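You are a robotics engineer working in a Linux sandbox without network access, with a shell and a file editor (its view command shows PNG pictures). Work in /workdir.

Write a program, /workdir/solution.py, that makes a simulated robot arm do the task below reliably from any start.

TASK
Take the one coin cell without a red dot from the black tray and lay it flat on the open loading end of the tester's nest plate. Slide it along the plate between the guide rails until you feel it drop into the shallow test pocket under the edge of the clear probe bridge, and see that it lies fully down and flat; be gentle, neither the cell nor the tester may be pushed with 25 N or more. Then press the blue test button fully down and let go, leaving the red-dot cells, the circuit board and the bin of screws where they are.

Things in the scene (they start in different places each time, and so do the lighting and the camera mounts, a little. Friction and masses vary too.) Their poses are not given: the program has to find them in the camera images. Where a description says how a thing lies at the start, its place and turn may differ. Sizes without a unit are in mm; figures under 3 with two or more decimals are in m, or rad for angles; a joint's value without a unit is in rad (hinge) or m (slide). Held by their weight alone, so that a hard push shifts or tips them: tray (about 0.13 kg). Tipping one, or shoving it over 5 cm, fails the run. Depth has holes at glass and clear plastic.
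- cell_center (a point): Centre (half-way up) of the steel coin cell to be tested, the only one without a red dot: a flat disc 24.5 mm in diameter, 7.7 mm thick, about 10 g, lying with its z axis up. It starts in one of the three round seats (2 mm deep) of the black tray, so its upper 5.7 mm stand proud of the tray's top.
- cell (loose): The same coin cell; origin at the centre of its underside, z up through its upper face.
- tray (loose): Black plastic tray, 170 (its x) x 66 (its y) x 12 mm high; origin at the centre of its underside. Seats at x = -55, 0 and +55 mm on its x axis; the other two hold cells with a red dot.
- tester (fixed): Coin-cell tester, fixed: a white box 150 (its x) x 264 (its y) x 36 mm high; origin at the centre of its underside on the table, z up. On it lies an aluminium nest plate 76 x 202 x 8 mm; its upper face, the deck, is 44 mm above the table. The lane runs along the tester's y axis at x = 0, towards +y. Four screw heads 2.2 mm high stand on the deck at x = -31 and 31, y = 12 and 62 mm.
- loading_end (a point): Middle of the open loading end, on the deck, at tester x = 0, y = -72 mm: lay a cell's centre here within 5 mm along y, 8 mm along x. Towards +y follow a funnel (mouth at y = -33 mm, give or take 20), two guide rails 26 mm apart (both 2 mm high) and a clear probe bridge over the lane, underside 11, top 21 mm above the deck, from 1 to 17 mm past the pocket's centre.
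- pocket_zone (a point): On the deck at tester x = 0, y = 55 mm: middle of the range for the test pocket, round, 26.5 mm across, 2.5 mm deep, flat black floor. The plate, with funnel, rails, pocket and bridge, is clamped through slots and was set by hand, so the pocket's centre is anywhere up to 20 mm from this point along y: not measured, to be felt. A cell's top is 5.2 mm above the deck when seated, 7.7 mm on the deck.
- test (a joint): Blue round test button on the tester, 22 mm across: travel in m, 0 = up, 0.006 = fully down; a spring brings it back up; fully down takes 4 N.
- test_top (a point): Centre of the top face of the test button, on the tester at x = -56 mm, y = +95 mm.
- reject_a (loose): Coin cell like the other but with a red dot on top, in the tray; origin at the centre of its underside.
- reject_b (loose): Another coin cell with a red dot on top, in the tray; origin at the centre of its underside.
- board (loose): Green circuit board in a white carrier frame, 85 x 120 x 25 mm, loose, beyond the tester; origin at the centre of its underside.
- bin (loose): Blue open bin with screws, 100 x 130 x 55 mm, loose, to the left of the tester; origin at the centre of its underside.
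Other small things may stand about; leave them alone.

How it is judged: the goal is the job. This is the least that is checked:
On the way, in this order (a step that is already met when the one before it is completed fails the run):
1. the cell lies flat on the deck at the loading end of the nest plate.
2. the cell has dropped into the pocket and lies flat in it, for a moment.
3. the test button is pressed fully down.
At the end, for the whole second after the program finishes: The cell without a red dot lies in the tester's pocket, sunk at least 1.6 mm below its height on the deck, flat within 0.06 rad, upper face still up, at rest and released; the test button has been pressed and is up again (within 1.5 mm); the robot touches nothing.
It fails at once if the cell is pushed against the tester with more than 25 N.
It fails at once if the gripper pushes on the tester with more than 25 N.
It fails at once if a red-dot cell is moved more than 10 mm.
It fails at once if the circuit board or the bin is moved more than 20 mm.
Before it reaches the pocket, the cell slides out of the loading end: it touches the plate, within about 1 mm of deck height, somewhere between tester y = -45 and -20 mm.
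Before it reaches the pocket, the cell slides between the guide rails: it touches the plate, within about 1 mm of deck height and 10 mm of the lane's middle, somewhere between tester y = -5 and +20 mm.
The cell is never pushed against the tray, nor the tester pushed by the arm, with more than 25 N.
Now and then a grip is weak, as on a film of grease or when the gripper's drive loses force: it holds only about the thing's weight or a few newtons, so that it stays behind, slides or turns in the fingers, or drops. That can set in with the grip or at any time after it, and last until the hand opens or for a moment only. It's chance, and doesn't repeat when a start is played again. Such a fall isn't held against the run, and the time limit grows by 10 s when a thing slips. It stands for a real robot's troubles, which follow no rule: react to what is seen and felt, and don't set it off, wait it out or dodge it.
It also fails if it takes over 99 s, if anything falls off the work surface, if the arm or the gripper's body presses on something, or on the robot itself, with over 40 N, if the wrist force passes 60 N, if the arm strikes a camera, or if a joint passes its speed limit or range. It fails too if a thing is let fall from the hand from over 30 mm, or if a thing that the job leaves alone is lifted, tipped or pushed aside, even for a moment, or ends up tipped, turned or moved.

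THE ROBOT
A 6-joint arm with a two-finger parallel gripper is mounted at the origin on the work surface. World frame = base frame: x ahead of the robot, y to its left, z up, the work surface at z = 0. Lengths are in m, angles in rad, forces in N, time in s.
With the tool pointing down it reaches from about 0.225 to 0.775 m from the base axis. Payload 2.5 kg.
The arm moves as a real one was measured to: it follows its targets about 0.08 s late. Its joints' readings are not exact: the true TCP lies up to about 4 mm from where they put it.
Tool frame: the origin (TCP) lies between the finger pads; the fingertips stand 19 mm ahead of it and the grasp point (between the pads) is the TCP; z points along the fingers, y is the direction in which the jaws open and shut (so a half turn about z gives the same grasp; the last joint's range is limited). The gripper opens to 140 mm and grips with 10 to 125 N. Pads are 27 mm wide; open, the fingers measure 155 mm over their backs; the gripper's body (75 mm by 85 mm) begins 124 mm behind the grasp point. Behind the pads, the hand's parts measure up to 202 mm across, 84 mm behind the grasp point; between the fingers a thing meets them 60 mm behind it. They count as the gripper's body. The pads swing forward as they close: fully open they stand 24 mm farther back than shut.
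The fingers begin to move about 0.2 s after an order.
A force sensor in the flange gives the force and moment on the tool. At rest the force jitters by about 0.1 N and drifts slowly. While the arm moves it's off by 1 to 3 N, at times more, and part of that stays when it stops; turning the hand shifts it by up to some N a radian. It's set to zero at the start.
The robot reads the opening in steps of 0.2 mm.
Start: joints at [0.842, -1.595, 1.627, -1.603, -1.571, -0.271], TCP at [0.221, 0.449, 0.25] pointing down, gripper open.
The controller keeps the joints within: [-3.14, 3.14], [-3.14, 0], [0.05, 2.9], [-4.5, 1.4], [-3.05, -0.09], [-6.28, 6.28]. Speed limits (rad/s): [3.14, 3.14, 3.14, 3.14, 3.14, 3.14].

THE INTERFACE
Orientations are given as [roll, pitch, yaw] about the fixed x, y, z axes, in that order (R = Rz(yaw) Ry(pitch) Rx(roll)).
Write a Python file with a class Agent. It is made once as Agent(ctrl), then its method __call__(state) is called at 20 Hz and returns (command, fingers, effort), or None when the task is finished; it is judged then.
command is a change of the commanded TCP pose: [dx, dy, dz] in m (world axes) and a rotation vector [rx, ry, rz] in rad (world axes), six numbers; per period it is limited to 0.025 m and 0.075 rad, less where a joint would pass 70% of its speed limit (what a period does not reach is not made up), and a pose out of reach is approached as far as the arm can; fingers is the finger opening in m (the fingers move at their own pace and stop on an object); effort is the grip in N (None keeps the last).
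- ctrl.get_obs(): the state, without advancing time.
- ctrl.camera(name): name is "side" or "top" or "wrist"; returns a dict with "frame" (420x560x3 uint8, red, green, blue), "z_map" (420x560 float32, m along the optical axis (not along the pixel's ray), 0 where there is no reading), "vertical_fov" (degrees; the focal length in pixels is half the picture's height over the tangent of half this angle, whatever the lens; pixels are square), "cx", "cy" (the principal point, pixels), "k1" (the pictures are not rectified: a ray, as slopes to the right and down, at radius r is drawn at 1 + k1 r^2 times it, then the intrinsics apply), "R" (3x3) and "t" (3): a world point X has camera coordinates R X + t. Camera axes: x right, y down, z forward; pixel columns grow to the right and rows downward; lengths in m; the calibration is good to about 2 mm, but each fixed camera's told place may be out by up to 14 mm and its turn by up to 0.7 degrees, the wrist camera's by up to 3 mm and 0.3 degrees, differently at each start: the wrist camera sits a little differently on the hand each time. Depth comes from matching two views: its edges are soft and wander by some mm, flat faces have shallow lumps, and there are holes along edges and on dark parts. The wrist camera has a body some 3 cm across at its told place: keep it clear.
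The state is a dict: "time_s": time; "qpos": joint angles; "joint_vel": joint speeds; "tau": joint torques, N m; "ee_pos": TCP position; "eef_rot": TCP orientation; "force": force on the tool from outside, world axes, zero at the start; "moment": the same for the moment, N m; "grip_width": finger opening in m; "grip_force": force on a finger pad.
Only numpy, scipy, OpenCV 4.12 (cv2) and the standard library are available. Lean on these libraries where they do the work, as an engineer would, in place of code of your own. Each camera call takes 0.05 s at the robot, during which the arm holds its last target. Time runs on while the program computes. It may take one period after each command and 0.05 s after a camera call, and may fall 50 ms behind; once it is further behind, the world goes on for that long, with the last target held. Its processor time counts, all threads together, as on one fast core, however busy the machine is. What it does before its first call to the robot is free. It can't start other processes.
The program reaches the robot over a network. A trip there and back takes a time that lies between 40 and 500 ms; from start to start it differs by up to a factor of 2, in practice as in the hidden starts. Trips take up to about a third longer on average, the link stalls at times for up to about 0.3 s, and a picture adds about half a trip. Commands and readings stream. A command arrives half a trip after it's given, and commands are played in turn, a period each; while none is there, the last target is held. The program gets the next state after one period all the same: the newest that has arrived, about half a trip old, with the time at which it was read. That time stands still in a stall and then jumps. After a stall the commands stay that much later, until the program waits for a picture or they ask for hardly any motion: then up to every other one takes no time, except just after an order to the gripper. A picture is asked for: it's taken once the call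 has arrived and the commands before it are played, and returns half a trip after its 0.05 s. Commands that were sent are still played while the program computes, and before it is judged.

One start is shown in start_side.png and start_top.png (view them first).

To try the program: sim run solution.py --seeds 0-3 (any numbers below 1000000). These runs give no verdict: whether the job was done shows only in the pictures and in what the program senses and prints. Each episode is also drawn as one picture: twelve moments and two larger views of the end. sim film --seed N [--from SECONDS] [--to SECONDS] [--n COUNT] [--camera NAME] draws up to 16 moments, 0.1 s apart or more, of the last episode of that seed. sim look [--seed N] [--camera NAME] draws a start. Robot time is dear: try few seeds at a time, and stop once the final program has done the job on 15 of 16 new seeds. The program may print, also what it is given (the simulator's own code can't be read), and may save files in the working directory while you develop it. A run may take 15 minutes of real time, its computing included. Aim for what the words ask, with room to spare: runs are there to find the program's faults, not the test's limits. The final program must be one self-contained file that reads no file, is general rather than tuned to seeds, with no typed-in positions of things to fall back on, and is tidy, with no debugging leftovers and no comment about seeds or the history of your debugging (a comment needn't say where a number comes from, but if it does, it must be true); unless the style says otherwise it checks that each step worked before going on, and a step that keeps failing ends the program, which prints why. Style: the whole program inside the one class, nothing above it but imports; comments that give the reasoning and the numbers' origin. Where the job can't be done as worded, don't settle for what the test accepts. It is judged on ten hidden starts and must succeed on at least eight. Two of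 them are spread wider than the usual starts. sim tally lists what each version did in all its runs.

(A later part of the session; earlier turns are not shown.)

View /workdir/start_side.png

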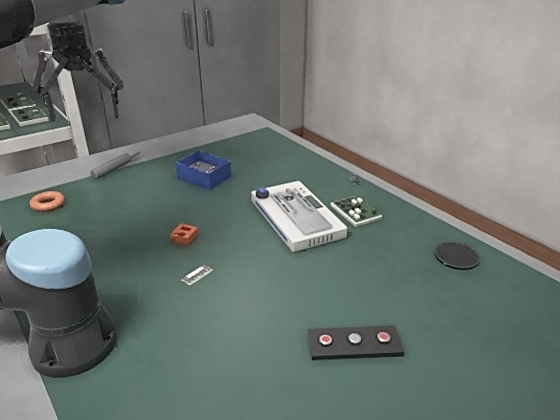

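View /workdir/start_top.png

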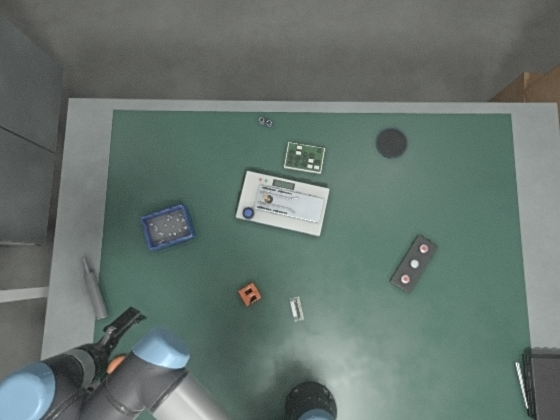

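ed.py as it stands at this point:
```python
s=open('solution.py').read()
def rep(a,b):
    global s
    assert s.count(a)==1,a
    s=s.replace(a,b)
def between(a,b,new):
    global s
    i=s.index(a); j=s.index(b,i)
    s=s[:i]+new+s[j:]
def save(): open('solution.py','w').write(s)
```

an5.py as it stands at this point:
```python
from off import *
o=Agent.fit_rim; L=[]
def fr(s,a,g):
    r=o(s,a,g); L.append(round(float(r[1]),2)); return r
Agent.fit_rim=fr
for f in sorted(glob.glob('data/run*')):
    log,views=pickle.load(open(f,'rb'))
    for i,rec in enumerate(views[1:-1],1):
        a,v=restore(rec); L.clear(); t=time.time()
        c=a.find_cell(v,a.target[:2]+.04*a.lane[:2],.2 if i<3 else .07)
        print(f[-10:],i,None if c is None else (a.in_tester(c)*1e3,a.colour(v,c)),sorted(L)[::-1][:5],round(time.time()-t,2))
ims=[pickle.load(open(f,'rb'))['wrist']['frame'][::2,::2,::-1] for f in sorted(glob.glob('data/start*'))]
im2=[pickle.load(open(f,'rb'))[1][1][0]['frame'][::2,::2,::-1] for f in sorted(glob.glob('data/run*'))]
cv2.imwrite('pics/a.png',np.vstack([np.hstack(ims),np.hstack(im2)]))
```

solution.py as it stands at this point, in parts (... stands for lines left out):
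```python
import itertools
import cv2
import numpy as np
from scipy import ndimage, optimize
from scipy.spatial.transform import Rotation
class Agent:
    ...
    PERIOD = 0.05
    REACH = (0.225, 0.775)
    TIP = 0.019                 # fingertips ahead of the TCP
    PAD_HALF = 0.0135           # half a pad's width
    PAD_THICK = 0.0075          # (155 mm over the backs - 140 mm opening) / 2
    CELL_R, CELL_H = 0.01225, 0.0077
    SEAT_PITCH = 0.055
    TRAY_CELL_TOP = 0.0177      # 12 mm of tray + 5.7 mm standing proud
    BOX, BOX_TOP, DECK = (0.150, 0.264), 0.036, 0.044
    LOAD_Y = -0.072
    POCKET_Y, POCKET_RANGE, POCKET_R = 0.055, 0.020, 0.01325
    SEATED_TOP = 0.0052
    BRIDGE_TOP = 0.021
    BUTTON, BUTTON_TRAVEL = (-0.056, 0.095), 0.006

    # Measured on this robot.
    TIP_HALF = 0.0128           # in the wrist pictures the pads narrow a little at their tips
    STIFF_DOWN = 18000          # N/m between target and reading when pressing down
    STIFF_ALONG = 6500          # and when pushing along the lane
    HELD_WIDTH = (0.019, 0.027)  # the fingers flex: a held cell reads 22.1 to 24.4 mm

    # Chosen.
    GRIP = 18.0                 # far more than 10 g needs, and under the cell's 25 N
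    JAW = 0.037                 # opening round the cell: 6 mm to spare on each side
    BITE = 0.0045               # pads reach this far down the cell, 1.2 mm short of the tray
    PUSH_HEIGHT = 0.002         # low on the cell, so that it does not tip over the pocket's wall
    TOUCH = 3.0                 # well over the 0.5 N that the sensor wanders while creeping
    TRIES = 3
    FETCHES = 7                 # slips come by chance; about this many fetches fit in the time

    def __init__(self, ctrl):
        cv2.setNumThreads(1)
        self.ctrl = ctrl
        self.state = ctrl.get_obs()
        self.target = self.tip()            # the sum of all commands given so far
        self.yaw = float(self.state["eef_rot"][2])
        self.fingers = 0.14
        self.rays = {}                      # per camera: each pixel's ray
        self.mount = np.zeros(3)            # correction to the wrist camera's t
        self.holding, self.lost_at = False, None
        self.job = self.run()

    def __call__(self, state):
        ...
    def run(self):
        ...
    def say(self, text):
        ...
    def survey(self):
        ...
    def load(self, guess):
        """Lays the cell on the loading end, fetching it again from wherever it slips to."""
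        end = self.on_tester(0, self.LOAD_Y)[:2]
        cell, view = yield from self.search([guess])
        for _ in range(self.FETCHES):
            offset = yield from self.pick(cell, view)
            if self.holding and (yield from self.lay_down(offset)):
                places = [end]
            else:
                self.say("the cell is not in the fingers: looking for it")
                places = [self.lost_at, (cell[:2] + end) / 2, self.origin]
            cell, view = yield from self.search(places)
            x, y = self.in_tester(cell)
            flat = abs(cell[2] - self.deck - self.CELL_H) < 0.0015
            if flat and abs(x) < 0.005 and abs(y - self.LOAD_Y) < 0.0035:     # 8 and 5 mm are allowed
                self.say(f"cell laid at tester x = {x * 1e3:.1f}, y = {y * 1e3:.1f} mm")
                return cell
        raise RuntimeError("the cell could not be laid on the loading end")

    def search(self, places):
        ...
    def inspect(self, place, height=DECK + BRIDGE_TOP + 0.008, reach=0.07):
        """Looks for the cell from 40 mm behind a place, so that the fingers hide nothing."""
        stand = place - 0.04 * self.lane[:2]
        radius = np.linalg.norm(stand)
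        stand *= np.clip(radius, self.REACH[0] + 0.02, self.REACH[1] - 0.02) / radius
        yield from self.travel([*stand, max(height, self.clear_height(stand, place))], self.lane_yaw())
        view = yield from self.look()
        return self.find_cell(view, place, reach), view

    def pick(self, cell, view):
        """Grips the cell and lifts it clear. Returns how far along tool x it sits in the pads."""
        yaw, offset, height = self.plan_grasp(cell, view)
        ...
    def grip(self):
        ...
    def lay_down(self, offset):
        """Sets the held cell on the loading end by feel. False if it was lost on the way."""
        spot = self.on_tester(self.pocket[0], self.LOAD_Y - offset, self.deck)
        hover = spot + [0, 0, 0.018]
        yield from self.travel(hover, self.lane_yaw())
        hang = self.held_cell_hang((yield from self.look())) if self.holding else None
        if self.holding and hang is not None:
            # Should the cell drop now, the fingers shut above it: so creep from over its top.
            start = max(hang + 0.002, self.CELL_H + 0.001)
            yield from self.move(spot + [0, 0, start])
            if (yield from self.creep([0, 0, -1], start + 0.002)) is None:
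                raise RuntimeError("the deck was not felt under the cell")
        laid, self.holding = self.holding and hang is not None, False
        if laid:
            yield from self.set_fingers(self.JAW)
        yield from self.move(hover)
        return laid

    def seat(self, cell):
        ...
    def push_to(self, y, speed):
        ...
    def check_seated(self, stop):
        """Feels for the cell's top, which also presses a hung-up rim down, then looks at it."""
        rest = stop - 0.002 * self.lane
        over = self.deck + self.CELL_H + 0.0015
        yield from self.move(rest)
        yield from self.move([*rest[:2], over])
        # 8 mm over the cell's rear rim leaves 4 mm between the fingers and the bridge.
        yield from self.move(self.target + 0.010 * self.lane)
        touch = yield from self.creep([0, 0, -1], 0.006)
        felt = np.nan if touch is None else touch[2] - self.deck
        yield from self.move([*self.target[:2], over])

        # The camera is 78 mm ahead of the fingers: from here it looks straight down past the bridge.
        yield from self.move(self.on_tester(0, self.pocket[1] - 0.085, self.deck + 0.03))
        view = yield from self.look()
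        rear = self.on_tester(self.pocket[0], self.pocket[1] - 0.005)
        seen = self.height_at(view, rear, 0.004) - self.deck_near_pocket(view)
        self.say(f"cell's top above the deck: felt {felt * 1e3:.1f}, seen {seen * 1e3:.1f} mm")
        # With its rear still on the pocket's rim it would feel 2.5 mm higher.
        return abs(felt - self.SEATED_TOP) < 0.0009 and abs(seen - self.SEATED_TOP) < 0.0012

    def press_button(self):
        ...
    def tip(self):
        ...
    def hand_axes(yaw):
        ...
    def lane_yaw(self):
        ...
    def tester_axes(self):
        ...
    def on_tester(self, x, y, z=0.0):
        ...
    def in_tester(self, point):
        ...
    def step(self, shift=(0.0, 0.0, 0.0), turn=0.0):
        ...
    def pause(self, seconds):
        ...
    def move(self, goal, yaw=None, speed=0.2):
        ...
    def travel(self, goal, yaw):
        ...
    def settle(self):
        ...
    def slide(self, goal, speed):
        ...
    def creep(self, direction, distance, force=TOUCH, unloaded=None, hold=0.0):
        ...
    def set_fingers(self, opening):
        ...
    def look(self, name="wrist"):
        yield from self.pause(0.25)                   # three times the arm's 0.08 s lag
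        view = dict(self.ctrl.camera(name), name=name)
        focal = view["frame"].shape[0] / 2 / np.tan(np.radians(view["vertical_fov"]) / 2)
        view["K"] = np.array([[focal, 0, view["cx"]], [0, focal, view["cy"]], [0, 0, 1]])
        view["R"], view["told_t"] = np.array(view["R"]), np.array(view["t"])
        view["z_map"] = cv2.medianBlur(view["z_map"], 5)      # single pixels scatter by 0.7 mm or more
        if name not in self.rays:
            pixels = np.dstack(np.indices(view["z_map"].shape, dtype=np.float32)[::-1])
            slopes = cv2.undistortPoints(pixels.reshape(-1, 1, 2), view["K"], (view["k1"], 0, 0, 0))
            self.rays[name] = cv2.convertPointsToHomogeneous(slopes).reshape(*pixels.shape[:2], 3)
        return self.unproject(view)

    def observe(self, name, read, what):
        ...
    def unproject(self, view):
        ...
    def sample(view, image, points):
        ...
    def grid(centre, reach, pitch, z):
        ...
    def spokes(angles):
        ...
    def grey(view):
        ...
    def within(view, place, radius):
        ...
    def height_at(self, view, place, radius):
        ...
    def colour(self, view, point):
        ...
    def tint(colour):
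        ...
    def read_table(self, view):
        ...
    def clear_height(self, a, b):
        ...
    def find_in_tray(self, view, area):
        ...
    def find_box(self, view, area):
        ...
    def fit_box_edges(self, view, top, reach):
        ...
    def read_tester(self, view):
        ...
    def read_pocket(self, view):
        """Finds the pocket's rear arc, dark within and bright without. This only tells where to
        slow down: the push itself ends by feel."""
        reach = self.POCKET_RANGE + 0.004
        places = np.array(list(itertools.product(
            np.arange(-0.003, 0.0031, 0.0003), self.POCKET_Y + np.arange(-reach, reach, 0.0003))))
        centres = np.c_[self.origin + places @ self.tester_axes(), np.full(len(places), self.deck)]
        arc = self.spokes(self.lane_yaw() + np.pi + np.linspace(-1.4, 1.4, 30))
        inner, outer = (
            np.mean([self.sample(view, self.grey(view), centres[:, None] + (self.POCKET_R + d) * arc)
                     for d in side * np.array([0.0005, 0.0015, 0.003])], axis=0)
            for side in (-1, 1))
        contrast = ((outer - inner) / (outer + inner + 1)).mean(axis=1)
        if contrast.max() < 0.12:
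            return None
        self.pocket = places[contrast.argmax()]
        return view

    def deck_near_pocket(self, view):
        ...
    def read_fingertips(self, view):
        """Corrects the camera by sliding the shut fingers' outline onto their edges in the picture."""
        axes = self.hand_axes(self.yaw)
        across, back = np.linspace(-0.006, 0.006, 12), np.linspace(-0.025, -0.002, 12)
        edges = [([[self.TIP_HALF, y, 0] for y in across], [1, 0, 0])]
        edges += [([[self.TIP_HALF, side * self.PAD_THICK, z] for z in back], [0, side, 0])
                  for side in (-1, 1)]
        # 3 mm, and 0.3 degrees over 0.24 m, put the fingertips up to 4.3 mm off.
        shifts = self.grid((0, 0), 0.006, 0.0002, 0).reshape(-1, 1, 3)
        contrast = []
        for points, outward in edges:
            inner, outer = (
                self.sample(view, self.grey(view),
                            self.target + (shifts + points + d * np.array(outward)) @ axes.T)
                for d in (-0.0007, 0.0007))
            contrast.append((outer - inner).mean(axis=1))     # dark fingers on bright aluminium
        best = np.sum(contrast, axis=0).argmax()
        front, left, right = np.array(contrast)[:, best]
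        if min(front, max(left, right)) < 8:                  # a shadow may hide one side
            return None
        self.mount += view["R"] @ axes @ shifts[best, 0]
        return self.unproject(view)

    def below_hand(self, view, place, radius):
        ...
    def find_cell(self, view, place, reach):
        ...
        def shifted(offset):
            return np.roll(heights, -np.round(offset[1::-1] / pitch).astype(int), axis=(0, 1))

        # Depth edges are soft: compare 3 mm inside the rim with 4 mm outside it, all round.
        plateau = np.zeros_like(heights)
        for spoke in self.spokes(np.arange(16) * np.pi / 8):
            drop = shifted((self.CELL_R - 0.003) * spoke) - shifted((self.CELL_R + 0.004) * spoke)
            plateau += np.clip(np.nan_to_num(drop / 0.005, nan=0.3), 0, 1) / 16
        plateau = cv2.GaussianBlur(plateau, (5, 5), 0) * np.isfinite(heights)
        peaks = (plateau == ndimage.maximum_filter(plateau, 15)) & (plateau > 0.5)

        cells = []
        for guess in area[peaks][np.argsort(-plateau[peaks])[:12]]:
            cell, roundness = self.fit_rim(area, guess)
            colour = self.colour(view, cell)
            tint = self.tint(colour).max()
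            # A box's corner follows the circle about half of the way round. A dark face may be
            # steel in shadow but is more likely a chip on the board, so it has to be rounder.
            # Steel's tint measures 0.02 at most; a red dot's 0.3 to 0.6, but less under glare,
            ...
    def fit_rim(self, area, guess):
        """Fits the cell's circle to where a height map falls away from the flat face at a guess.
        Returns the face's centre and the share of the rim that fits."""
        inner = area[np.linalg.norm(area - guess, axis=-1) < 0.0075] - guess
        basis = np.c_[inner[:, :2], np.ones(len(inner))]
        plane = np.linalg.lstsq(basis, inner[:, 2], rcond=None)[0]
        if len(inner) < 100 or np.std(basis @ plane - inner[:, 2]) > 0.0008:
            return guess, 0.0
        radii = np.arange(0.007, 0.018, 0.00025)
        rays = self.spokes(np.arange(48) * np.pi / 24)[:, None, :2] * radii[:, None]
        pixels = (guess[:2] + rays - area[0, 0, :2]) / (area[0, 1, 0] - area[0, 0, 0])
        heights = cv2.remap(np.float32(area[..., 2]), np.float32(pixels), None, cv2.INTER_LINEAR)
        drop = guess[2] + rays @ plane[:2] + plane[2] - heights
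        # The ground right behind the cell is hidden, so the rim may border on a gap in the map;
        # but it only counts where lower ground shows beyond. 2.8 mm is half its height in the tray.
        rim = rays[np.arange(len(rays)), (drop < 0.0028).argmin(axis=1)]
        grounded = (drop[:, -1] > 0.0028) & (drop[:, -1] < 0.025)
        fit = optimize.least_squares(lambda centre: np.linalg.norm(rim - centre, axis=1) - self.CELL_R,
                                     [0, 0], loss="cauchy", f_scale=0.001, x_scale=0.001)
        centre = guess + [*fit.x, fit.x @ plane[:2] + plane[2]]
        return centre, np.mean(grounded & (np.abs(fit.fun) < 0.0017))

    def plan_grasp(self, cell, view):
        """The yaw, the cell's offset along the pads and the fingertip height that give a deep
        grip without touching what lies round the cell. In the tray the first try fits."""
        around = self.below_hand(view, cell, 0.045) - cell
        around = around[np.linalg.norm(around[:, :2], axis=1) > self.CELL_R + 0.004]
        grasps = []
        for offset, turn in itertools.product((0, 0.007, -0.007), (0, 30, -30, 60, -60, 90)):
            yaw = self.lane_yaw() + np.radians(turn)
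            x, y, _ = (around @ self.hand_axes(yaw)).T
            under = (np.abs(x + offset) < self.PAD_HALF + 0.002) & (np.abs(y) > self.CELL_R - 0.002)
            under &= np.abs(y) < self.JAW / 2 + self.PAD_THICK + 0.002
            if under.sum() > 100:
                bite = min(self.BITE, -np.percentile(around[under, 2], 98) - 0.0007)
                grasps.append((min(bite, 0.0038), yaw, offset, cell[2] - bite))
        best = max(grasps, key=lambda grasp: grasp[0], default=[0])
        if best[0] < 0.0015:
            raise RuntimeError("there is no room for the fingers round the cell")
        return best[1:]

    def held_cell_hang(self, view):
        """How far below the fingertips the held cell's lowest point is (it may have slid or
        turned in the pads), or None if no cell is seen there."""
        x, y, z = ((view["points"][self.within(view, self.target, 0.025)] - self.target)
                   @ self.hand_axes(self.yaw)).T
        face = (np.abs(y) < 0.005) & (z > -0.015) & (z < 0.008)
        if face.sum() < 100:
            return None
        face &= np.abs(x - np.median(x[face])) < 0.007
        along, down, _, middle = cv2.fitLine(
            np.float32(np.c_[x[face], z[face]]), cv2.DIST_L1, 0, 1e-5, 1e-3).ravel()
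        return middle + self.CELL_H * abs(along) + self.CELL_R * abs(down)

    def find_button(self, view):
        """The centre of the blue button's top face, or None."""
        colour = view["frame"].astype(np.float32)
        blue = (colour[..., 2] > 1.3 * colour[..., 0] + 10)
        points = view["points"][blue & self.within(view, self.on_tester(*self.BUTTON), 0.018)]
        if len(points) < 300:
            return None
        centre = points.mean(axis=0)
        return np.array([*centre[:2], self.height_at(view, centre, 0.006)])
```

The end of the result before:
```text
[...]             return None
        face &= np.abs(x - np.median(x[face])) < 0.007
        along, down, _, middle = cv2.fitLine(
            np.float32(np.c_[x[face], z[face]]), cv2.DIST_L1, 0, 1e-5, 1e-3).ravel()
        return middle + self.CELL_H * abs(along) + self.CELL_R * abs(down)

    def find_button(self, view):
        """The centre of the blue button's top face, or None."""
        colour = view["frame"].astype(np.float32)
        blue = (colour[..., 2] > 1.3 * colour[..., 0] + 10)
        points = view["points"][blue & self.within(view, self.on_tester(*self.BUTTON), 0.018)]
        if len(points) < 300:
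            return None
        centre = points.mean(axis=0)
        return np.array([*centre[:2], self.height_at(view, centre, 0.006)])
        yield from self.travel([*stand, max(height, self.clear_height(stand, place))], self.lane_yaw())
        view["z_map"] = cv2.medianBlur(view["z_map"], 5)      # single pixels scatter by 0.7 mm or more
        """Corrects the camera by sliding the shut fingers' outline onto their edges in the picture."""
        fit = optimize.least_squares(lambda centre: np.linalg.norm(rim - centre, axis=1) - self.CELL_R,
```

```bash
cd /workdir; python3 - <<'E'
from ed import *
rep("GRIP = 18.0                 # far more than 10 g needs, and under the cell's 25 N","GRIP = 15.0                 # far more than 10 g needs, and well under the cell's 25 N")
rep("HELD_WIDTH = (0.019, 0.027)  # the fingers flex: a held cell reads 22.1 to 24.4 mm","HELD_WIDTH = 0.019, 0.027   # the fingers flex: a held cell reads 22 to 24.5 mm")
rep("slips come by chance; about this many fetches fit in the time","slips come by chance, so there may be several in a row")
rep('''        self.holding, self.lost_at = False, None
''','''        self.origin = self.lane = None      # the tester's centre (x, y) and its y axis
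        self.deck = self.pocket = None      # the deck's height; the pocket in the tester's x, y
        self.obstacles = None               # points on whatever stands on the table
        self.holding, self.lost_at = False, None
''')
rep('''                places = [end]
            else:
                self.say("the cell is not in the fingers: looking for it")
                places = [self.lost_at, (cell[:2] + end) / 2, self.origin]
            cell, view = yield from self.search(places)
''','''                likeliest = end
            else:
                self.say("the cell is not in the fingers: looking for it")
                likeliest = self.lost_at
            cell, view = yield from self.search([likeliest, (cell[:2] + end) / 2, cell[:2], end])
''')
rep('''        yield from self.travel([*stand, max(height, self.clear_height(stand, place))], self.lane_yaw())
''','''        height = max(height, self.clear_height(stand, place))
        yield from self.travel([*stand, height], self.lane_yaw())
''')
between("        hang = self.held_cell_hang(","            yield from self.move(spot + [0, 0, start])",'''        view = yield from self.look()
        yield from self.settle()
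        if self.holding:
            # Should the cell drop now, the fingers shut above it: so creep from over its top.
            start = max(self.held_cell_hang(view) + 0.002, self.CELL_H + 0.001)
''')
rep("self.holding and hang is not None, False","self.holding, False")
between("    def held_cell_hang(","        along, down,",'''    def held_cell_hang(self, view):
        """How far below the fingertips the held cell's lowest point is: it may have slid or
        turned in the pads. If its top face can't be seen, it is taken to stand on edge."""
        x, y, z = ((view["points"][self.within(view, self.target, 0.025)] - self.target)
                   @ self.hand_axes(self.yaw)).T
        face = (np.abs(y) < 0.005) & (z > -0.015) & (z < 0.008)
        if face.any():
            face &= np.abs(x - np.median(x[face])) < 0.007    # keep off the soft edges
        if face.sum() < 100:
            return self.CELL_R
''')
rep("self.POCKET_RANGE + 0.004","self.POCKET_RANGE + 0.008")
rep('5)      # single pixels scatter by 0.7 mm or more','5)      # single pixels scatter by about 1 mm')
rep("Corrects the camera by sliding the shut fingers' outline onto their edges in the picture.","Corrects the camera by sliding the shut fingers' outline onto their pictured edges.")
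rep('''optimize.least_squares(lambda centre: np.linalg.norm(rim - centre, axis=1) - self.CELL_R,
                                     [0, 0], loss="cauchy", f_scale=0.001, x_scale=0.001)''','''optimize.least_squares(lambda xy: np.linalg.norm(rim - xy, axis=1) - self.CELL_R,
                                     [0, 0], loss="cauchy", f_scale=0.001, x_scale=0.001)''')
rep('''                grasps.append((min(bite''','''                # Any bite over half the cell's height is as good as another: the earliest wins.
                grasps.append((min(bite''')
rep("Steel's tint measures 0.02 at most; a red dot's 0.3 to 0.6, but less under glare,","Steel's tint measures about 0.02; a red dot's 0.3 to 0.6, but less under glare,")
rep("blue = (colour[..., 2] > 1.3 * colour[..., 0] + 10)","blue = colour[..., 2] > 1.3 * colour[..., 0] + 10")
save()
E
python3 an5.py | grep -v None | cut -c1-60 | awk '{print $1,$2}' | tr '\n' ';'; sim run solution.py --seeds 100-103
```

```text
681534.pkl 3;681534.pkl 5;715092.pkl 3;715092.pkl 4;715092.pkl 5;715092.pkl 7;905162.pkl 3;905162.pkl 5;907245.pkl 3;907245.pkl 5;907380.pkl 3;907380.pkl 5;921302.pkl 3;921302.pkl 4;921302.pkl 6;459613.pkl 3;459613.pkl 4;459613.pkl 6;459749.pkl 3;459749.pkl 4;459749.pkl 6;460975.pkl 3;460975.pkl 4;460975.pkl 6;481192.pkl 3;481192.pkl 4;481192.pkl 5;481192.pkl 7;560954.pkl 3;560954.pkl 4;560954.pkl 6;561188.pkl 3;561188.pkl 5;561188.pkl 7;724450.pkl 3;724450.pkl 6;724450.pkl 8;734503.pkl 3;734503.pkl 6;734503.pkl 8;865102.pkl 3;865102.pkl 5;seed 100: ran (49.32 s, 0.14 s of it while the program computed)
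  peaks (forces smoothed over 0.04 s; joint_speed as a share of its limit): {'wrist_N': 14.71, 'joint_speed': 0.3}
  printed:
    [ 23.9 s] cell laid at tester x = 0.3, y = -72.3 mm
    [ 41.0 s] cell's top above the deck: felt 5.1, seen 5.6 mm
    [ 47.6 s] button stopped 6.0 mm down
    [ 47.6 s] done: the cell is seated, the button was pressed and is up again
seed 101: ran (51.32 s, 0.13 s of it while the program computed)
  peaks (forces smoothed over 0.04 s; joint_speed as a share of its limit): {'wrist_N': 10.74, 'joint_speed': 0.3}
  printed:
    [ 16.1 s] poor grip (24.4 mm, 0.3 N): letting go
    [ 26.6 s] cell laid at tester x = 0.7, y = -71.7 mm
    [ 43.0 s] cell's top above the deck: felt 5.2, seen 5.3 mm
    [ 49.7 s] button stopped 5.9 mm down
    [ 49.7 s] done: the cell is seated, the button was pressed and is up again
seed 102: ran (51.18 s, 0.14 s of it while the program computed)
  peaks (forces smoothed over 0.04 s; joint_speed as a share of its limit): {'wrist_N': 16.69, 'joint_speed': 0.36}
  printed:
    [ 24.1 s] cell laid at tester x = -0.1, y = -71.4 mm
    [ 42.2 s] cell's top above the deck: felt 5.1, seen 5.2 mm
    [ 49.4 s] button stopped 6.1 mm down
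    [ 49.4 s] done: the cell is seated, the button was pressed and is up again
seed 103: ran (51.68 s, 0.11 s of it while the program computed)
  peaks (forces smoothed over 0.04 s; joint_speed as a share of its limit): {'wrist_N': 14.79, 'joint_speed': 0.38}
  printed:
    [ 25.5 s] cell laid at tester x = 0.8, y = -71.6 mm
    [ 43.0 s] cell's top above the deck: felt 5.2, seen 5.2 mm
    [ 49.8 s] button stopped 6.0 mm down
    [ 49.8 s] done: the cell is seated, the button was pressed and is up again
seed 100 drawn, picture: /workdir/pics/film_27_100.png
seed 101 drawn, picture: /workdir/pics/film_27_101.png
seed 102 drawn, picture: /workdir/pics/film_27_102.png
seed 103 drawn, picture: /workdir/pics/film_27_103.png
4 run
Traceback (most recent call last):
  File "/workdir/an5.py", line 14, in <module>
    cv2.imwrite('pics/a.png',np.vstack([np.hstack(ims),np.hstack(im2)]))
                             ~~~~~~~~~^^^^^^^^^^^^^^^^^^^^^^^^^^^^^^^^^
ValueError: all the input array dimensions except for the concatenation axis must match exactly, but along dimension 1, the array at index 0 has size 1680 and the array at index 1 has size 4200
```

```bash
cd /workdir; sim run solution.py --seeds 104-109; sim run solution.py --seeds 110-115
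```

```text
seed 104: ran (48.66 s, 0.2 s of it while the program computed)
  peaks (forces smoothed over 0.04 s; joint_speed as a share of its limit): {'wrist_N': 11.62, 'joint_speed': 0.27}
  printed:
    [ 24.1 s] cell laid at tester x = 0.6, y = -71.3 mm
    [ 40.0 s] cell's top above the deck: felt 5.1, seen 5.0 mm
    [ 47.0 s] button stopped 6.3 mm down
    [ 47.0 s] done: the cell is seated, the button was pressed and is up again
seed 105: ran (49.79 s, 0.14 s of it while the program computed)
  peaks (forces smoothed over 0.04 s; joint_speed as a share of its limit): {'wrist_N': 13.41, 'joint_speed': 0.32}
  printed:
    [ 24.9 s] cell laid at tester x = 0.6, y = -72.1 mm
    [ 41.0 s] cell's top above the deck: felt 5.1, seen 5.4 mm
    [ 48.1 s] button stopped 6.1 mm down
    [ 48.1 s] done: the cell is seated, the button was pressed and is up again
seed 106: ran (50.83 s, 0.13 s of it while the program computed)
  peaks (forces smoothed over 0.04 s; joint_speed as a share of its limit): {'wrist_N': 14.05, 'joint_speed': 0.35}
  printed:
    [ 24.9 s] cell laid at tester x = 0.4, y = -71.5 mm
    [ 42.5 s] cell's top above the deck: felt 5.1, seen 5.4 mm
    [ 49.1 s] button stopped 6.1 mm down
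    [ 49.1 s] done: the cell is seated, the button was pressed and is up again
seed 107: ran (47.55 s, 0.16 s of it while the program computed)
  peaks (forces smoothed over 0.04 s; joint_speed as a share of its limit): {'wrist_N': 15.8, 'joint_speed': 0.39}
  printed:
    [ 23.0 s] cell laid at tester x = 0.4, y = -71.8 mm
    [ 39.1 s] cell's top above the deck: felt 5.1, seen 5.0 mm
    [ 45.9 s] button stopped 6.2 mm down
    [ 45.9 s] done: the cell is seated, the button was pressed and is up again
seed 108: ran (49.93 s)
  peaks (forces smoothed over 0.04 s; joint_speed as a share of its limit): {'wrist_N': 11.14, 'joint_speed': 0.28}
  printed:
    [ 25.3 s] cell laid at tester x = 1.0, y = -72.6 mm
    [ 41.4 s] cell's top above the deck: felt 5.0, seen 5.1 mm
    [ 48.3 s] button stopped 6.1 mm down
    [ 48.3 s] done: the cell is seated, the button was pressed and is up again
seed 109: ran (48.56 s, 0.11 s of it while the program computed)
  peaks (forces smoothed over 0.04 s; joint_speed as a share of its limit): {'wrist_N': 11.24, 'joint_speed': 0.28}
  printed:
    [ 24.4 s] cell laid at tester x = -0.7, y = -71.5 mm
    [ 40.2 s] cell's top above the deck: felt 5.0, seen 5.5 mm
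    [ 46.9 s] button stopped 6.0 mm down
    [ 46.9 s] done: the cell is seated, the button was pressed and is up again
seed 104 drawn, picture: /workdir/pics/film_33_104.png
seed 105 drawn, picture: /workdir/pics/film_33_105.png
seed 106 drawn, picture: /workdir/pics/film_33_106.png
seed 107 drawn, picture: /workdir/pics/film_33_107.png
seed 108 drawn, picture: /workdir/pics/film_33_108.png
seed 109 drawn, picture: /workdir/pics/film_33_109.png
6 run
seed 110: ran (49.97 s, 0.14 s of it while the program computed)
  peaks (forces smoothed over 0.04 s; joint_speed as a share of its limit): {'wrist_N': 11.68, 'joint_speed': 0.33}
  printed:
    [ 25.9 s] cell laid at tester x = 0.7, y = -72.2 mm
    [ 41.8 s] cell's top above the deck: felt 5.1, seen 5.2 mm
    [ 48.3 s] button stopped 5.8 mm down
    [ 48.3 s] done: the cell is seated, the button was pressed and is up again
seed 111: ran (51.08 s, 0.13 s of it while the program computed)
  peaks (forces smoothed over 0.04 s; joint_speed as a share of its limit): {'wrist_N': 15.45, 'joint_speed': 0.39}
  printed:
    [ 25.9 s] cell laid at tester x = 0.2, y = -72.1 mm
    [ 42.8 s] cell's top above the deck: felt 5.2, seen 5.3 mm
    [ 49.4 s] button stopped 6.0 mm down
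    [ 49.4 s] done: the cell is seated, the button was pressed and is up again
seed 112: ran (51.68 s, 0.15 s of it while the program computed)
  peaks (forces smoothed over 0.04 s; joint_speed as a share of its limit): {'wrist_N': 12.81, 'joint_speed': 0.27}
  printed:
    [ 16.2 s] poor grip (24.4 mm, 0.3 N): letting go
    [ 26.7 s] cell laid at tester x = 0.2, y = -72.0 mm
    [ 42.9 s] cell's top above the deck: felt 5.2, seen 5.1 mm
    [ 49.9 s] button stopped 6.0 mm down
    [ 49.9 s] done: the cell is seated, the button was pressed and is up again
seed 113: ran (51.02 s, 0.14 s of it while the program computed)
  peaks (forces smoothed over 0.04 s; joint_speed as a share of its limit): {'wrist_N': 12.48, 'joint_speed': 0.31}
  printed:
    [ 25.3 s] cell laid at tester x = 0.1, y = -71.7 mm
    [ 42.2 s] cell's top above the deck: felt 4.9, seen 5.1 mm
    [ 49.2 s] button stopped 6.1 mm down
    [ 49.2 s] done: the cell is seated, the button was pressed and is up again
seed 114: ran (55.48 s, 0.12 s of it while the program computed)
  peaks (forces smoothed over 0.04 s; joint_speed as a share of its limit): {'wrist_N': 12.12, 'joint_speed': 0.32}
  printed:
    [ 27.9 s] cell laid at tester x = 0.5, y = -71.2 mm
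    [ 46.0 s] cell's top above the deck: felt 5.3, seen 5.3 mm
    [ 53.5 s] button stopped 6.2 mm down
    [ 53.5 s] done: the cell is seated, the button was pressed and is up again
seed 115: ran (48.68 s, 0.11 s of it while the program computed)
  peaks (forces smoothed over 0.04 s; joint_speed as a share of its limit): {'wrist_N': 14.4, 'joint_speed': 0.4}
  printed:
    [ 24.2 s] cell laid at tester x = 0.2, y = -71.8 mm
    [ 39.9 s] cell's top above the deck: felt 5.1, seen 5.4 mm
    [ 46.9 s] button stopped 6.0 mm down
    [ 46.9 s] done: the cell is seated, the button was pressed and is up again
seed 110 drawn, picture: /workdir/pics/film_39_110.png
seed 111 drawn, picture: /workdir/pics/film_39_111.png
seed 112 drawn, picture: /workdir/pics/film_39_112.png
seed 113 drawn, picture: /workdir/pics/film_39_113.png
seed 114 drawn, picture: /workdir/pics/film_39_114.png
seed 115 drawn, picture: /workdir/pics/film_39_115.png
6 run
```

```bash
cd /workdir; python3 -c "
import cv2,glob,numpy as np
fs=sorted(glob.glob('pics/film_*_1[01][0-9].png'),key=lambda f:f[-7:])
t=[]
for f in fs:
    im=cv2.imread(f); a=im[770:1030,280:540]; b=cv2.resize(im[780:1060,700:1160],(427,260))
    c=np.hstack([a,b]); cv2.putText(c,f[-7:-4],(265,20),0,.7,(0,255,255),2); t.append(c)
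while len(t)%3: t.append(t[0]*0)
cv2.imwrite('pics/a.png',np.vstack([np.hstack(t[i:i+3]) for i in range(0,len(t),3)]))
"; sim tally; sed -n 225,400p solution.py
```

View /workdir/pics/a.png

```text
version 1, probe0.py: 6 runs, on seeds 0-5; peak wrist force 0 N, highest fall 0 mm, largest shift of a thing to be left alone 0 mm
version 2, probe1.py: 2 runs, on seeds 0-1; peak wrist force 17 N, highest fall 0 mm, largest shift of a thing to be left alone 0 mm
version 3, dev.py: 2 runs, on seeds 0-1; peak wrist force 11 N, highest fall 0 mm, largest shift of a thing to be left alone 0 mm
version 4, dev.py: 4 runs, on seeds 2-5; peak wrist force 16 N, highest fall 0 mm, largest shift of a thing to be left alone 0 mm
version 5, drop.py: 6 runs, on seeds 10-15; peak wrist force 16 N, highest fall 45 mm, largest shift of a thing to be left alone 0 mm
version 6, drop2.py: 2 runs, on seeds 16-17; peak wrist force 15 N, highest fall 33 mm, largest shift of a thing to be left alone 0 mm
version 7, slow.py: 1 runs, on seeds 18; peak wrist force 18 N, highest fall 0 mm, largest shift of a thing to be left alone 0 mm
version 8, solution.py as it stands: 16 runs, on seeds 100-115; peak wrist force 17 N, highest fall 0 mm, largest shift of a thing to be left alone 0 mm
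            raise RuntimeError("the cell did not come along the lane with the fingers")

        for _ in range(self.TRIES):
            # Sliding 10 g takes next to no force, but once the cell has dropped the pocket's far
            # wall stops it dead, 1 mm past the centre. Give up well before the bridge is near.
            yield from self.push_to(self.pocket[1] - 0.003 - behind, 0.018)
            stop = yield from self.creep(self.lane, 0.009)
            if stop is None:
                raise RuntimeError("the cell was not felt to catch in the pocket")
            if (yield from self.check_seated(stop)):
                return
            start = self.on_tester(self.pocket[0], self.pocket[1] - 0.012 - behind, self.deck)
            yield from self.move(start + [0, 0, 0.012])
            yield from self.move(start + [0, 0, self.PUSH_HEIGHT])
        raise RuntimeError("the cell will not lie fully down in the pocket")

    def push_to(self, y, speed):
        goal = self.on_tester(self.pocket[0], y, self.deck + self.PUSH_HEIGHT)
        for _ in range(self.TRIES):
            if (yield from self.slide(goal, speed)):
                return
            self.say("resistance in the lane: trying again more slowly")
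            speed /= 2
        raise RuntimeError("the cell jams in the lane")

    def check_seated(self, stop):
        """Feels for the cell's top, which also presses a hung-up rim down, then looks at it."""
        rest = stop - 0.002 * self.lane
        over = self.deck + self.CELL_H + 0.0015
        yield from self.move(rest)
        yield from self.move([*rest[:2], over])
        # 8 mm over the cell's rear rim leaves 4 mm between the fingers and the bridge.
        yield from self.move(self.target + 0.010 * self.lane)
        touch = yield from self.creep([0, 0, -1], 0.006)
        felt = np.nan if touch is None else touch[2] - self.deck
        yield from self.move([*self.target[:2], over])

        # The camera is 78 mm ahead of the fingers: from here it looks straight down past the bridge.
        yield from self.move(self.on_tester(0, self.pocket[1] - 0.085, self.deck + 0.03))
        view = yield from self.look()
        rear = self.on_tester(self.pocket[0], self.pocket[1] - 0.005)
        seen = self.height_at(view, rear, 0.004) - self.deck_near_pocket(view)
        self.say(f"cell's top above the deck: felt {felt * 1e3:.1f}, seen {seen * 1e3:.1f} mm")
        # With its rear still on the pocket's rim it would feel 2.5 mm higher.
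        return abs(felt - self.SEATED_TOP) < 0.0009 and abs(seen - self.SEATED_TOP) < 0.0012

    def press_button(self):
        """Presses until the hard stop is felt at full travel, then sees the button come back up."""
        stand = self.on_tester(self.BUTTON[0], self.BUTTON[1] - 0.05, self.deck + 0.035)
        yield from self.move(stand)
        top = yield from self.observe("wrist", self.find_button, "the button")
        for _ in range(self.TRIES):
            yield from self.move(top + [0, 0, 0.008])
            unloaded = yield from self.settle()
            yield from self.move(top - [0, 0, self.BUTTON_TRAVEL - 0.002], speed=0.015)
            # The spring gives 4 N at most, so 7.5 N can only come from the stop.
            stop = yield from self.creep([0, 0, -1], 0.006, 7.5, unloaded, hold=0.3)
            yield from self.move(top + [0, 0, 0.008])
            yield from self.move(stand)
            travel = np.nan if stop is None else top[2] - stop[2]
            after = yield from self.observe("wrist", self.find_button, "the button")
            self.say(f"button stopped {travel * 1e3:.1f} mm down")
            if abs(travel - self.BUTTON_TRAVEL) < 0.0015 and abs(after[2] - top[2]) < 0.0015:
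                return
        raise RuntimeError("the button does not go fully down and come back up")

    # ------------------------------------------------------------------ frames

    def tip(self):
        return np.asarray(self.state["ee_pos"], float) - [0, 0, self.TIP]

    @staticmethod
    def hand_axes(yaw):
        return Rotation.from_euler("xyz", [np.pi, 0, yaw]).as_matrix()

    def lane_yaw(self):
        return np.arctan2(self.lane[1], self.lane[0])

    def tester_axes(self):
        return np.array([[self.lane[1], -self.lane[0]], self.lane[:2]])

    def on_tester(self, x, y, z=0.0):
        return np.append(self.origin + np.array([x, y]) @ self.tester_axes(), z)

    def in_tester(self, point):
        return (point[..., :2] - self.origin) @ self.tester_axes().T

    # ------------------------------------------------------------------ motion

    def step(self, shift=(0.0, 0.0, 0.0), turn=0.0):
        self.target = self.target + shift
        self.yaw += turn
        return [*shift, 0.0, 0.0, turn]

    def pause(self, seconds):
        for _ in range(round(seconds / self.PERIOD)):
            yield self.step()

    def move(self, goal, yaw=None, speed=0.2):
        """A straight minimum-jerk move. It peaks at 1.9 times its mean speed, which stays within
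        the limits per period, so that no part of a command is lost."""
        shift = np.asarray(goal, float) - self.target
        if not np.isfinite(shift).all():
            raise RuntimeError("the camera gave no depth where it was needed")
        turn = 0.0 if yaw is None else (yaw - self.yaw + np.pi) % (2 * np.pi) - np.pi
        length = np.linalg.norm(shift)
        seconds = max(length / speed, abs(turn) / 0.6, 0.15 + 2 * np.sqrt(length))
        u = np.linspace(0, 1, int(seconds / self.PERIOD) + 2)
        for share in np.diff(u ** 3 * (10 - 15 * u + 6 * u ** 2)):
            yield self.step(shift * share, turn * share)

    def travel(self, goal, yaw):
        """Up, across and down, just clear of whatever stands on the way."""
        height = self.clear_height(self.target[:2], np.asarray(goal[:2]))
        if self.target[2] < height:
            yield from self.move([*self.target[:2], height])
        yield from self.move([*goal[:2], max(height, goal[2])], yaw)
        if goal[2] < height:
            yield from self.move(goal)

    def settle(self):
        """Waits until the readings have caught up with the commands; returns the force there."""
        forces = {}
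        for _ in range(round(2.5 / self.PERIOD)):     # over twice the worst trip plus a stall
            yield self.step()
            if np.linalg.norm(self.tip() - self.target) < 0.00015:
                forces[self.state["time_s"]] = self.state["force"]
                if len(forces) == 3:
                    return np.mean(list(forces.values()), axis=0)
        raise RuntimeError("the arm does not get to its target: it is blocked or out of reach")

    def slide(self, goal, speed):
        """A steady move on which nothing should resist. If something does, the hand goes back
        to just before the place where it was felt, and False is returned."""
        unloaded = yield from self.settle()
        shift = np.asarray(goal, float) - self.target
        length = np.linalg.norm(shift)
        count = int(length / speed / self.PERIOD) + 1
        for i in range(count + round(2.5 / self.PERIOD)):
            yield self.step(shift / count * (i < count))
            # Twice the 3 N by which the sensor may be off while the arm moves.
            if np.linalg.norm(self.state["force"] - unloaded) > 6.0:
                back = self.tip() - 0.002 * shift / length - self.target
                yield self.step(back / 2)
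                yield self.step(back / 2)
                return False
            if i >= count and np.linalg.norm(self.tip() - self.target) < 0.0002:
                return True
        return False

    def creep(self, direction, distance, force=TOUCH, unloaded=None, hold=0.0):
        """Advances until something pushes back; returns where, or None if nothing does.

        A force reading comes too late to stop the stiff arm. So the target leads the last reported
        position by no more than would give 8 N over the force sought, whatever the link's delay.
        """
        direction = np.asarray(direction, float)
        if unloaded is None:
            unloaded = yield from self.settle()
        most_lead = (force + 8) / (self.STIFF_DOWN if direction[2] else self.STIFF_ALONG)
        start = self.target
        for _ in range(round(20 / self.PERIOD)):
            here = self.tip()
            lead = (self.target - here) @ direction
            if (unloaded - self.state["force"]) @ direction > force:
                yield from self.pause(hold)
                yield self.step(-lead * direction)
                return here
            if (here - start) @ direction > distance:
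                break
            yield self.step(np.clip(most_lead - lead, 0, 0.002 * self.PERIOD) * direction)
        return None

    def set_fingers(self, opening):
        """Orders an opening and waits until the fingers are there or have stopped on something."""
        self.fingers = opening
```

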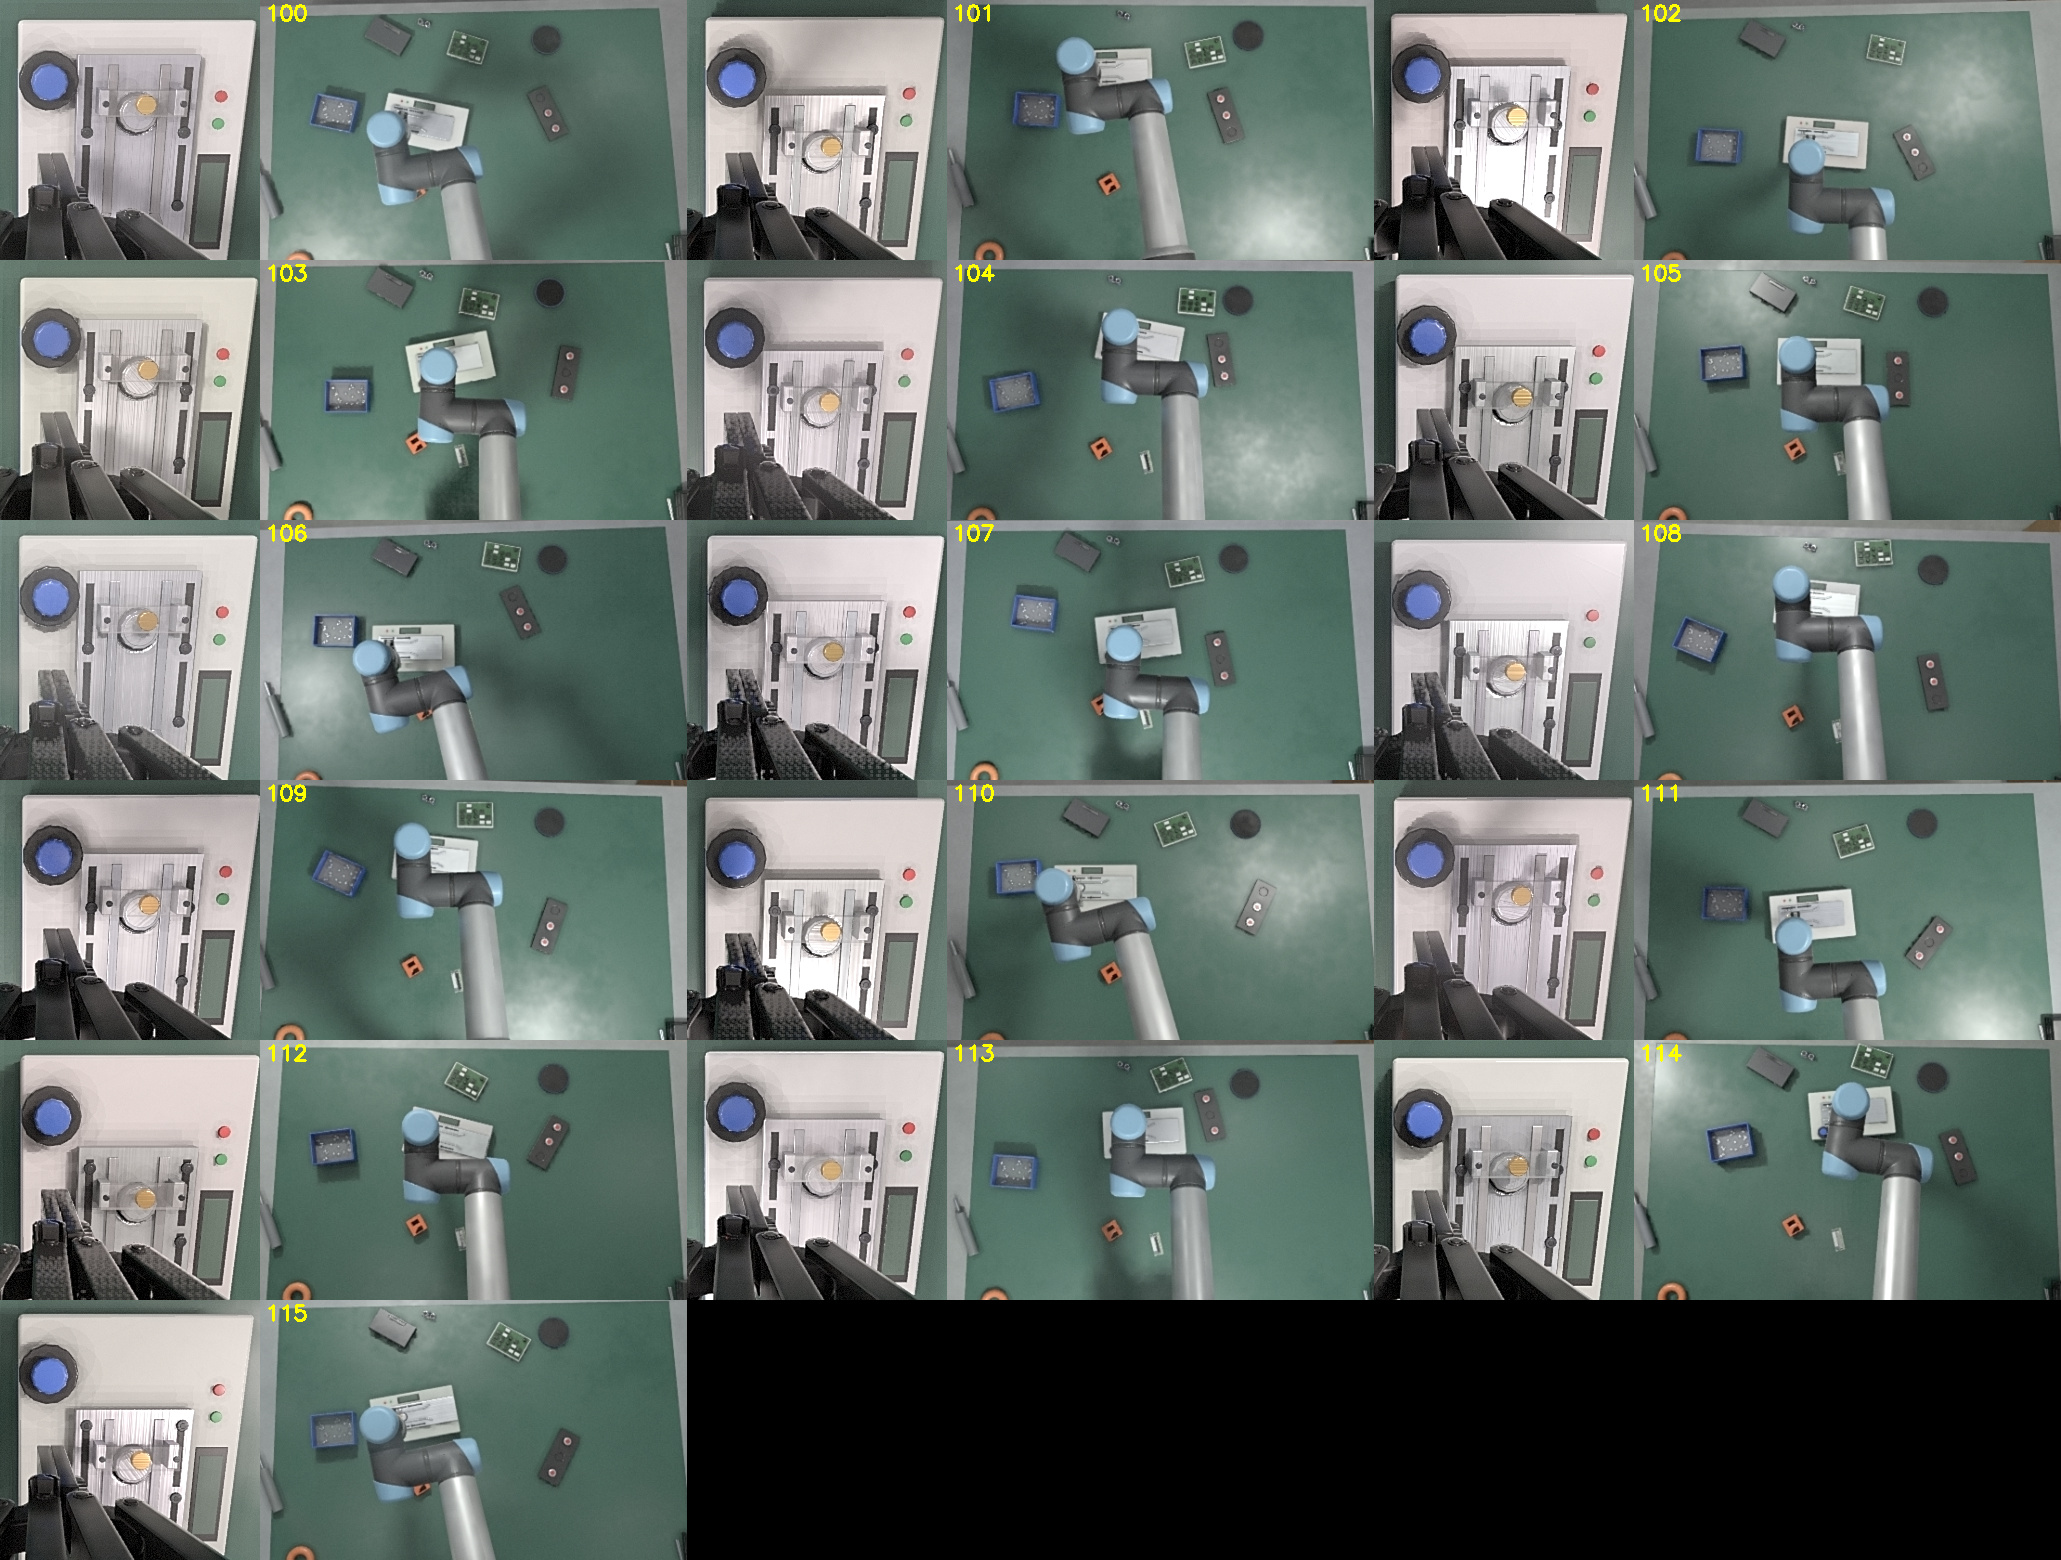

